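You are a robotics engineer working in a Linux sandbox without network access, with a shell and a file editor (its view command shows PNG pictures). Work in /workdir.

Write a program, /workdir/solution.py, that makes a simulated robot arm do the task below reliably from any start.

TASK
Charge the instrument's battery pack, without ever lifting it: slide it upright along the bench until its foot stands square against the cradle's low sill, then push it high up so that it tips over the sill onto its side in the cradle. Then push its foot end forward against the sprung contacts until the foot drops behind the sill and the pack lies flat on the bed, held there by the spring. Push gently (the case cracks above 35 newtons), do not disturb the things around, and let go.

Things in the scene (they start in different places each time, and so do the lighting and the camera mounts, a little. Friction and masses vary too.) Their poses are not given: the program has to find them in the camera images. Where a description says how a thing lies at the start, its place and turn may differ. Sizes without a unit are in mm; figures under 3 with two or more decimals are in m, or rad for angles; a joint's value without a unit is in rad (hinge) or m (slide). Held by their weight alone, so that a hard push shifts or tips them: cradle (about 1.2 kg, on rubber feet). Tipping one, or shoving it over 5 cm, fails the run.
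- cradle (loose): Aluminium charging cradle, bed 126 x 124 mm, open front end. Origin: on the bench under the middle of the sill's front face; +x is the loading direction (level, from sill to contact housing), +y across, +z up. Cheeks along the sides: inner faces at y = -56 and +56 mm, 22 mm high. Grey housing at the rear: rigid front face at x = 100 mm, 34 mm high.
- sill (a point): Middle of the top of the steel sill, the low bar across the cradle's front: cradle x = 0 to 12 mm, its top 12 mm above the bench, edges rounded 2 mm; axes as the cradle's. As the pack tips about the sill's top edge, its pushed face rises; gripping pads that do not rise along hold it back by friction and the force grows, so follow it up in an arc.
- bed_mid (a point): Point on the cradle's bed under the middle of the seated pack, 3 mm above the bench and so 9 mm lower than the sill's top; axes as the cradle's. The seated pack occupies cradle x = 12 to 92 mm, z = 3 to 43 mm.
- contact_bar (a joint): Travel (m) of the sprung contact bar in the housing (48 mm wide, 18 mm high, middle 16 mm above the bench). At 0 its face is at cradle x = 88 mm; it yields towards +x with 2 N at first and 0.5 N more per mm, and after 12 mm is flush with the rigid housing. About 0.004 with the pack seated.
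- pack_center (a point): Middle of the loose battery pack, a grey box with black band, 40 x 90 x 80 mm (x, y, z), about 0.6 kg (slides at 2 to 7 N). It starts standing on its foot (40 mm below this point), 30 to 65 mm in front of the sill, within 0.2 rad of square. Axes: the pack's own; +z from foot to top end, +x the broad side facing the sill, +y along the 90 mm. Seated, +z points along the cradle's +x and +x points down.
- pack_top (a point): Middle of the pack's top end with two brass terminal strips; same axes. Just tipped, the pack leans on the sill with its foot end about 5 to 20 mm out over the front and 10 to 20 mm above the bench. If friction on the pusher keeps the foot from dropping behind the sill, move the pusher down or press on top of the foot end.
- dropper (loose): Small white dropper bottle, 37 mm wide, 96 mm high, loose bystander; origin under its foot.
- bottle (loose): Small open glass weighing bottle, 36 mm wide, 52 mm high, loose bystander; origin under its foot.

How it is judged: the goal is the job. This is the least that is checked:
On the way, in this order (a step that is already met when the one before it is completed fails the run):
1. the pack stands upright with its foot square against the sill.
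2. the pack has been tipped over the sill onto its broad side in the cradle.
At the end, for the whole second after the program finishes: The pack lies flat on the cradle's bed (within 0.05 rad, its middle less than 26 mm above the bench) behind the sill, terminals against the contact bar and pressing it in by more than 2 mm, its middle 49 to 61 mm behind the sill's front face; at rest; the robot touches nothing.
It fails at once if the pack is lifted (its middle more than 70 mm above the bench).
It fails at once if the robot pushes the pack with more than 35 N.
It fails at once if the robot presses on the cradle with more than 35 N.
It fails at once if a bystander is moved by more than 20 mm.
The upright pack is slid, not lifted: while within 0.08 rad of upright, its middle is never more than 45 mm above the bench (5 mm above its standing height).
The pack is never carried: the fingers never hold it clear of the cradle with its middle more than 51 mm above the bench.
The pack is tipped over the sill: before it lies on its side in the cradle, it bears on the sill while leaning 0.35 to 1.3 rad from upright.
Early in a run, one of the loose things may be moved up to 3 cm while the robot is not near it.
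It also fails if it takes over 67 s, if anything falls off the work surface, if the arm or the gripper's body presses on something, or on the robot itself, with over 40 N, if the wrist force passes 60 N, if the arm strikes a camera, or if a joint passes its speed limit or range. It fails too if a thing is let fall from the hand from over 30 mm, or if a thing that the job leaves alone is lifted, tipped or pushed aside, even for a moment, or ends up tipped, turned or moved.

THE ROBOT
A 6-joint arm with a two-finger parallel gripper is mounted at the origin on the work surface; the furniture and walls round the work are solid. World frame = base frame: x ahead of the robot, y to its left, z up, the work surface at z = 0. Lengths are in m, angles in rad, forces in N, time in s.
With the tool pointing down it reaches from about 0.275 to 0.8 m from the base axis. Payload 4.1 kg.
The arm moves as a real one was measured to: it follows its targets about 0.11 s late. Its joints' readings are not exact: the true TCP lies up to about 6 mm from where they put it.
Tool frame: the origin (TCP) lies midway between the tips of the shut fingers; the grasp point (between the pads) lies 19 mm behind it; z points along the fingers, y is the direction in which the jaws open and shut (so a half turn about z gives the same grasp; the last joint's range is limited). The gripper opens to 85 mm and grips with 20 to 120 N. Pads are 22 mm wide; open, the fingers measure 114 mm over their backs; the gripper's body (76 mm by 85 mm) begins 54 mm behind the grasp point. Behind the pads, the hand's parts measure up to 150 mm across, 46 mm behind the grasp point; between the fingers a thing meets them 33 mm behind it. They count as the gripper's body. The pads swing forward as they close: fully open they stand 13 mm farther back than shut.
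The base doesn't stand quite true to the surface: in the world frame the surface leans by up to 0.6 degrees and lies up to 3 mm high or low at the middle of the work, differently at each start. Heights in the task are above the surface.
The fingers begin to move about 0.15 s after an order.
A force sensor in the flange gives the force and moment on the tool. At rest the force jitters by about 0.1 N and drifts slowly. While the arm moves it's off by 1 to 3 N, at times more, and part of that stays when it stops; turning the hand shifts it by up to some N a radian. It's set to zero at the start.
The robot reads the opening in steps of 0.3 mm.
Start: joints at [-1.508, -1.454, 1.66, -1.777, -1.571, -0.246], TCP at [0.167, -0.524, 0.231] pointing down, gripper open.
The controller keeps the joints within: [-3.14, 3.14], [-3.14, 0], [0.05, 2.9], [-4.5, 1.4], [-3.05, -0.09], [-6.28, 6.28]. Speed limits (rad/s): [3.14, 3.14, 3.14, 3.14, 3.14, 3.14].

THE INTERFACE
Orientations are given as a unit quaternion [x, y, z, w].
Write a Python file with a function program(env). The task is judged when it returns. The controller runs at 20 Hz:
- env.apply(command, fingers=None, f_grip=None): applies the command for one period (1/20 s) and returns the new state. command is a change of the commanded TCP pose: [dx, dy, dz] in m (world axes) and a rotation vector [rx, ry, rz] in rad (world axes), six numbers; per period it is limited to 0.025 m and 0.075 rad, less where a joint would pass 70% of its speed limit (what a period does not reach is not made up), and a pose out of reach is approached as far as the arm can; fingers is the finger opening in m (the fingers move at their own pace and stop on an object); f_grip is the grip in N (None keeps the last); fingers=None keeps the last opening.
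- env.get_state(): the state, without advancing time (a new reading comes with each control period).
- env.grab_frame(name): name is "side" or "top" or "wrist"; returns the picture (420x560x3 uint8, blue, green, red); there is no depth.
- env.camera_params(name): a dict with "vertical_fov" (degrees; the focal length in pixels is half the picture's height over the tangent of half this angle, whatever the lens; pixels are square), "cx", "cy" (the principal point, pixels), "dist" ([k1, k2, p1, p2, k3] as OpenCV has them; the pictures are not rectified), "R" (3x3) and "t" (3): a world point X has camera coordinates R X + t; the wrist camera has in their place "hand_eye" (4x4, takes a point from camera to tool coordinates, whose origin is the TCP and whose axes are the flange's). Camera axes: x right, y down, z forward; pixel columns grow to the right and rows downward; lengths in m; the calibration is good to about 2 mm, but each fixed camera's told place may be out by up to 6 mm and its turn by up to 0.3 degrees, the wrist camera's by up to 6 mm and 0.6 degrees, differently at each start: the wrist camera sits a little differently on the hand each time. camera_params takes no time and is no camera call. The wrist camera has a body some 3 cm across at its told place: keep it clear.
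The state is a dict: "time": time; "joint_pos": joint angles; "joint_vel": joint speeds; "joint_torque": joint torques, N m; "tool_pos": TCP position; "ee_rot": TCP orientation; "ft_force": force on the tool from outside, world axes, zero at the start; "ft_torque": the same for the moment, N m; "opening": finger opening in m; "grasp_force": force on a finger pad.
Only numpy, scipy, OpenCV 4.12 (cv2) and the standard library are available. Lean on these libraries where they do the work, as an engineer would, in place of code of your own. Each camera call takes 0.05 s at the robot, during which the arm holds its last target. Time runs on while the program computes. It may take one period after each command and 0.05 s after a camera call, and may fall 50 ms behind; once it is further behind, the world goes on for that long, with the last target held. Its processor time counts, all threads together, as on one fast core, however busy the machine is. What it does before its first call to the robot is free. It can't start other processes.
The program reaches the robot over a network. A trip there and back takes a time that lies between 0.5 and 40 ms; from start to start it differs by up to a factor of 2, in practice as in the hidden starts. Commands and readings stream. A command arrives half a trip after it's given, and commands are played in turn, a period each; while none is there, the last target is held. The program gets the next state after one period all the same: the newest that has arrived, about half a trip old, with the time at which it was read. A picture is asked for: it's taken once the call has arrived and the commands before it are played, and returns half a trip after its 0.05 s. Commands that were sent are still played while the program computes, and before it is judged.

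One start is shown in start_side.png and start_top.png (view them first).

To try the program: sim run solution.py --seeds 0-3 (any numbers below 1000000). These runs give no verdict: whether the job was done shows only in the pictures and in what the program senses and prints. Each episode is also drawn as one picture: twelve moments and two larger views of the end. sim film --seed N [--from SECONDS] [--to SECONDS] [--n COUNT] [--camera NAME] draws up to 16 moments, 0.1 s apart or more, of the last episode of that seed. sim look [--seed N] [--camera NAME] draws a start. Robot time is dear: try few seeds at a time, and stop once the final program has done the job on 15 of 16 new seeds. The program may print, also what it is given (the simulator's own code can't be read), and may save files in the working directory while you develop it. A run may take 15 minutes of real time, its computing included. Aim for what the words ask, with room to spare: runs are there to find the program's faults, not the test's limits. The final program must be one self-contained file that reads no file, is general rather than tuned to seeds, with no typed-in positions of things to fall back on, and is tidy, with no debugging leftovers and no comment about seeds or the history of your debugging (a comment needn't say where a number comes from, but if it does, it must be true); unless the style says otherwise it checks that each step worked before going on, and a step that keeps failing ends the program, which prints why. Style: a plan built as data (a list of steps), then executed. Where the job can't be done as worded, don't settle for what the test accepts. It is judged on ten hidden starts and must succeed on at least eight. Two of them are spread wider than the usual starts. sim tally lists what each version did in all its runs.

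View /workdir/start_side.png

View /workdir/start_top.png

```bash
cd /workdir; ls -la; sim --help; sim run --help; sim look --help; sim film --help; nproc; python3 -c "import cv2,scipy,numpy;print(cv2.__version__,scipy.__version__,numpy.__version__)"
```

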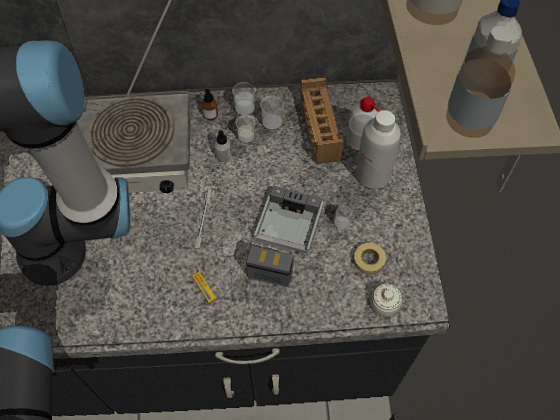

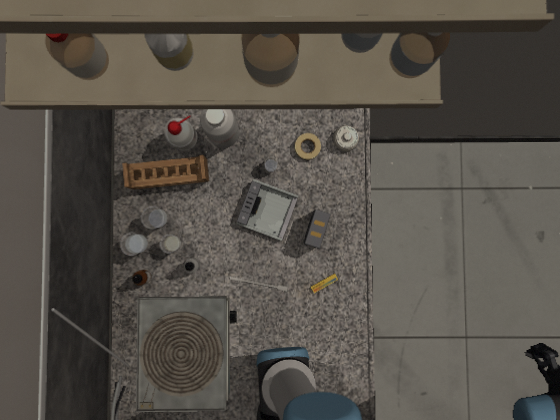

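```text
total 724
drwxr-xr-x  3 agent agent   4096 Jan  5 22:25 .
drwxr-xr-x 23 root  root    4096 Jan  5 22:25 ..
drwxr-xr-x  2 agent agent   4096 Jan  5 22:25 pics
-rw-r--r--  1 agent agent 397699 Jan  1  1970 start_side.png
-rw-r--r--  1 agent agent 325669 Jan  1  1970 start_top.png
usage: sim [-h] {run,look,film,tally} ...

positional arguments:
  {run,look,film,tally}

options:
  -h, --help            show this help message and exit
usage: sim run [-h] [--seeds SEEDS] [--film] program

positional arguments:
  program

options:
  -h, --help     show this help message and exit
  --seeds SEEDS
  --film
usage: sim look [-h] [--seed SEED] [--camera CAMERA]

options:
  -h, --help       show this help message and exit
  --seed SEED
  --camera CAMERA
usage: sim film [-h] [--seed SEED] [--from START] [--to STOP] [--n N]
                [--camera CAMERA]

options:
  -h, --help       show this help message and exit
  --seed SEED
  --from START
  --to STOP
  --n N
  --camera CAMERA
4
4.12.0 1.16.1 2.3.5
```

```bash
cd /workdir; for s in 0 1 2 3 4 5 6 7; do sim look --seed $s; done; sim look --seed 0 --camera wrist; ls pics; sim tally
```

```text
picture: /workdir/pics/look_1.png
picture: /workdir/pics/look_2.png
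picture: /workdir/pics/look_3.png
picture: /workdir/pics/look_4.png
picture: /workdir/pics/look_5.png
picture: /workdir/pics/look_6.png
picture: /workdir/pics/look_7.png
picture: /workdir/pics/look_8.png
picture: /workdir/pics/look_9.png
look_1.png
look_2.png
look_3.png
look_4.png
look_5.png
look_6.png
look_7.png
look_8.png
look_9.png
no runs yet
```

```bash
cd /workdir; python3 -c "
import cv2,numpy as np
ims=[cv2.imread(f'pics/look_{i}.png') for i in range(1,10)]
print([i.shape for i in ims])
cv2.imwrite('m.png',np.vstack([np.hstack(ims[i*3:i*3+3]) for i in range(3)]))"
```

View /workdir/m.png

```text
[(420, 560, 3), (420, 560, 3), (420, 560, 3), (420, 560, 3), (420, 560, 3), (420, 560, 3), (420, 560, 3), (420, 560, 3), (420, 560, 3)]
```

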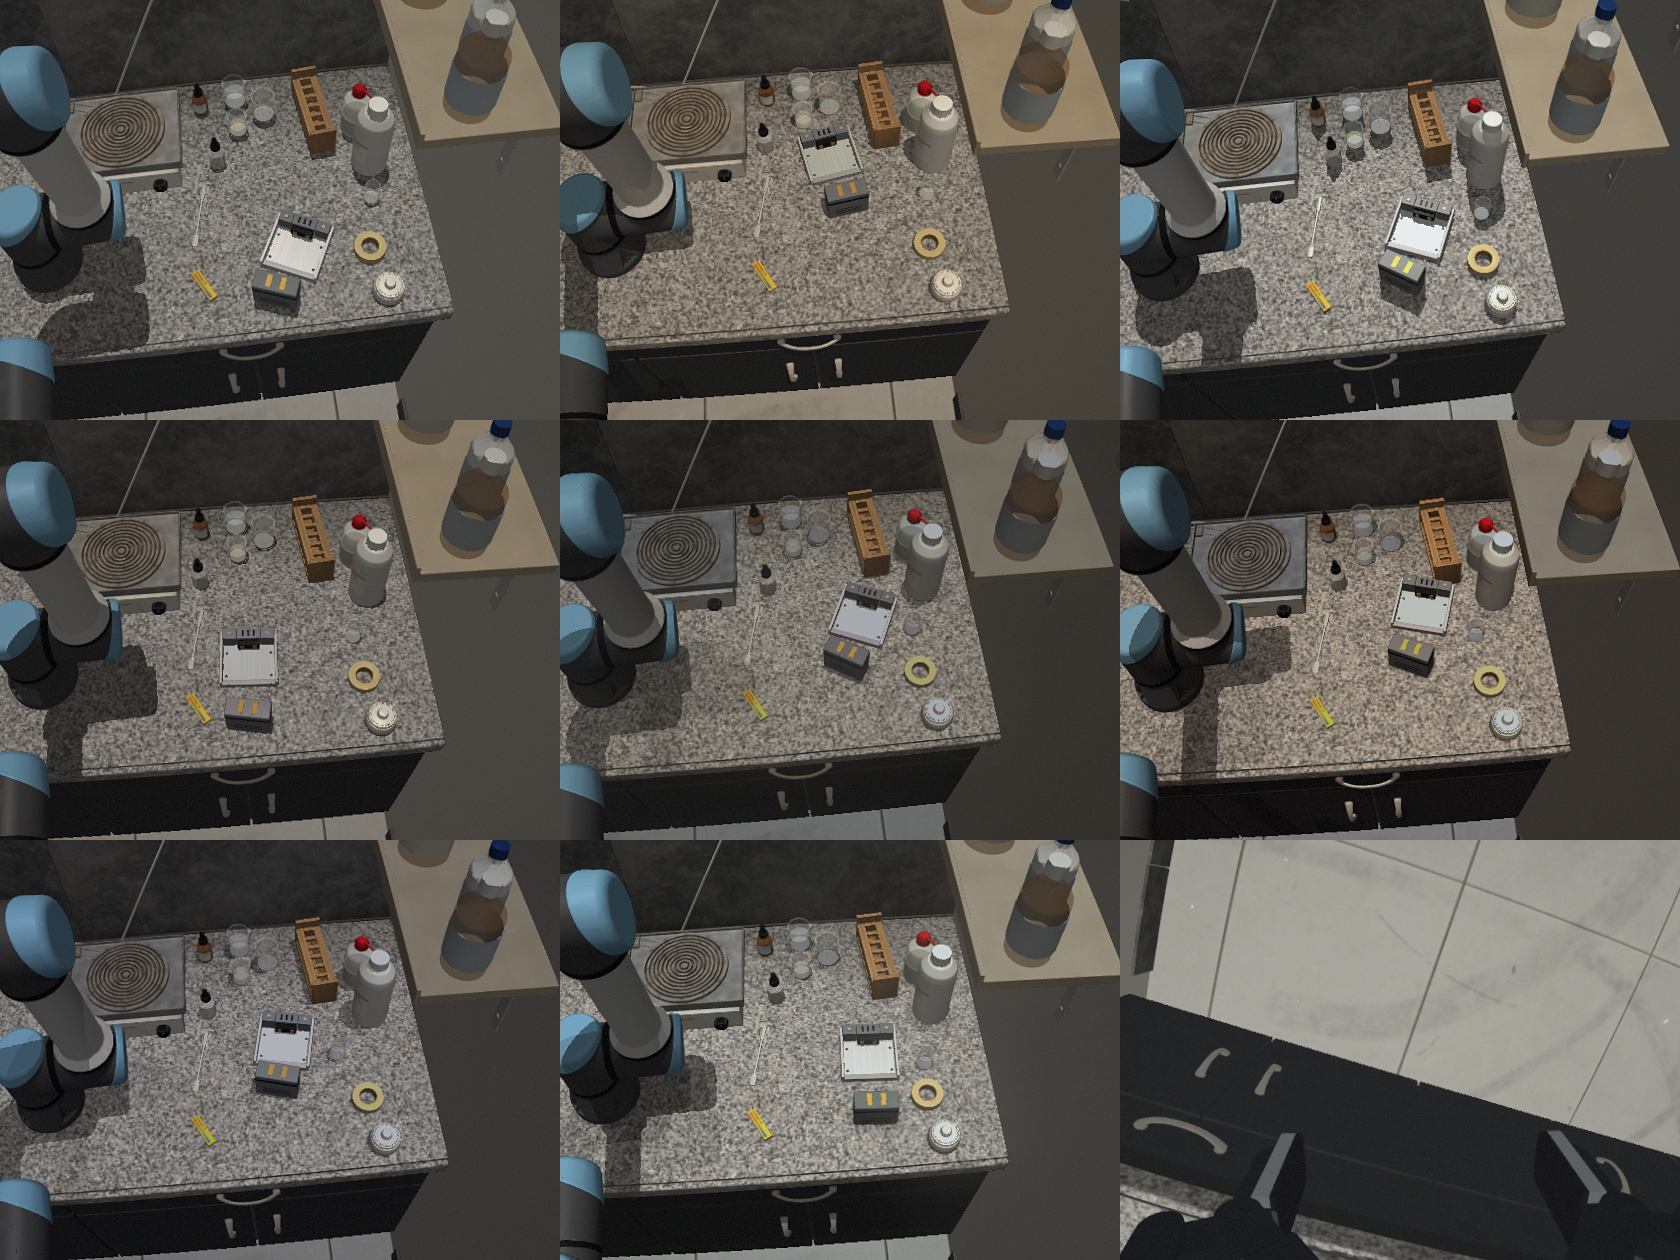

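```bash
cd /workdir; mkdir -p d; cat > p0.py <<'E'
import numpy as np
def program(env):
    np.set_printoptions(precision=4,suppress=True)
    for n in ("side","top","wrist"): print(n,env.camera_params(n))
    print(env.get_state())
E
sim run p0.py --seeds 0; for s in 0 1 2 3 4 5 6 7 8; do sim look --seed $s --camera top; done;python3 -c "
import cv2,numpy as np
ims=[cv2.resize(cv2.imread(f'pics/look_{i}.png')[90:300,110:390],None,fx=2,fy=2,interpolation=cv2.INTER_CUBIC) for i in range(10,19)]
cv2.imwrite('m.png',np.vstack([np.hstack(ims[i*3:i*3+3]) for i in range(3)]))"
```

View /workdir/m.png

```text
seed 0: ran (1.3 s)
  peaks (forces smoothed over 0.04 s; joint_speed as a share of its limit): {'wrist_N': 0.02, 'joint_speed': 0.0}
  printed:
    side {'vertical_fov': 36.743436325680086, 'cx': 287.3044480304083, 'cy': 206.41947636041868, 'dist': array([-0.1648,  0.    ,  0.    ,  0.    ,  0.    ]), 'R': array([[ 0.9919, -0.1259, -0.0147],
           [-0.1161, -0.8559, -0.5039],
           [ 0.0509,  0.5015, -0.8636]]), 't': array([-0.5132,  0.1212,  1.3377])}
    top {'vertical_fov': 42.60881682069041, 'cx': 278.4021762021163, 'cy': 197.98605977611962, 'dist': array([0.0343, 0.    , 0.    , 0.    , 0.    ]), 'R': array([[ 0.0027, -1.    , -0.0041],
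           [-0.9984, -0.0025, -0.0562],
           [ 0.0562,  0.0042, -0.9984]]), 't': array([0.0502, 0.5463, 1.3635])}
    wrist {'vertical_fov': 54.84616838503284, 'cx': 273.99841772310697, 'cy': 205.80553579586845, 'dist': array([-0.0945,  0.    ,  0.    ,  0.    ,  0.    ]), 'hand_eye': array([[-0.0013, -0.9491, -0.3151,  0.0803],
           [ 1.    , -0.0012, -0.0003, -0.0077],
           [-0.0002, -0.3151,  0.9491, -0.1419],
           [ 0.    ,  0.    ,  0.    ,  1.    ]])}
    {'time': 0.0, 'joint_pos': array([-1.5081, -1.4535,  1.6601, -1.7773, -1.5708, -0.2462]), 'joint_vel': array([ 0.0004, -0.0008, -0.0018,  0.0002, -0.0024,  0.0003]), 'joint_torque': array([ -0.086 , -27.9335, -22.6685,  -2.517 ,   0.0027,   0.0016]), 'tool_pos': array([ 0.1671, -0.5239,  0.2313]), 'ee_rot': array([ 0.8075, -0.5899, -0.    , -0.    ]), 'ft_force': array([0., 0., 0.]), 'ft_torque': array([-0.    , -0.0006,  0.0003]), 'grasp_force': 0.0, 'opening': 0.08544900000000001}
1 run
picture: /workdir/pics/look_10.png
picture: /workdir/pics/look_11.png
picture: /workdir/pics/look_12.png
picture: /workdir/pics/look_13.png
picture: /workdir/pics/look_14.png
picture: /workdir/pics/look_15.png
picture: /workdir/pics/look_16.png
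picture: /workdir/pics/look_17.png
picture: /workdir/pics/look_18.png
```

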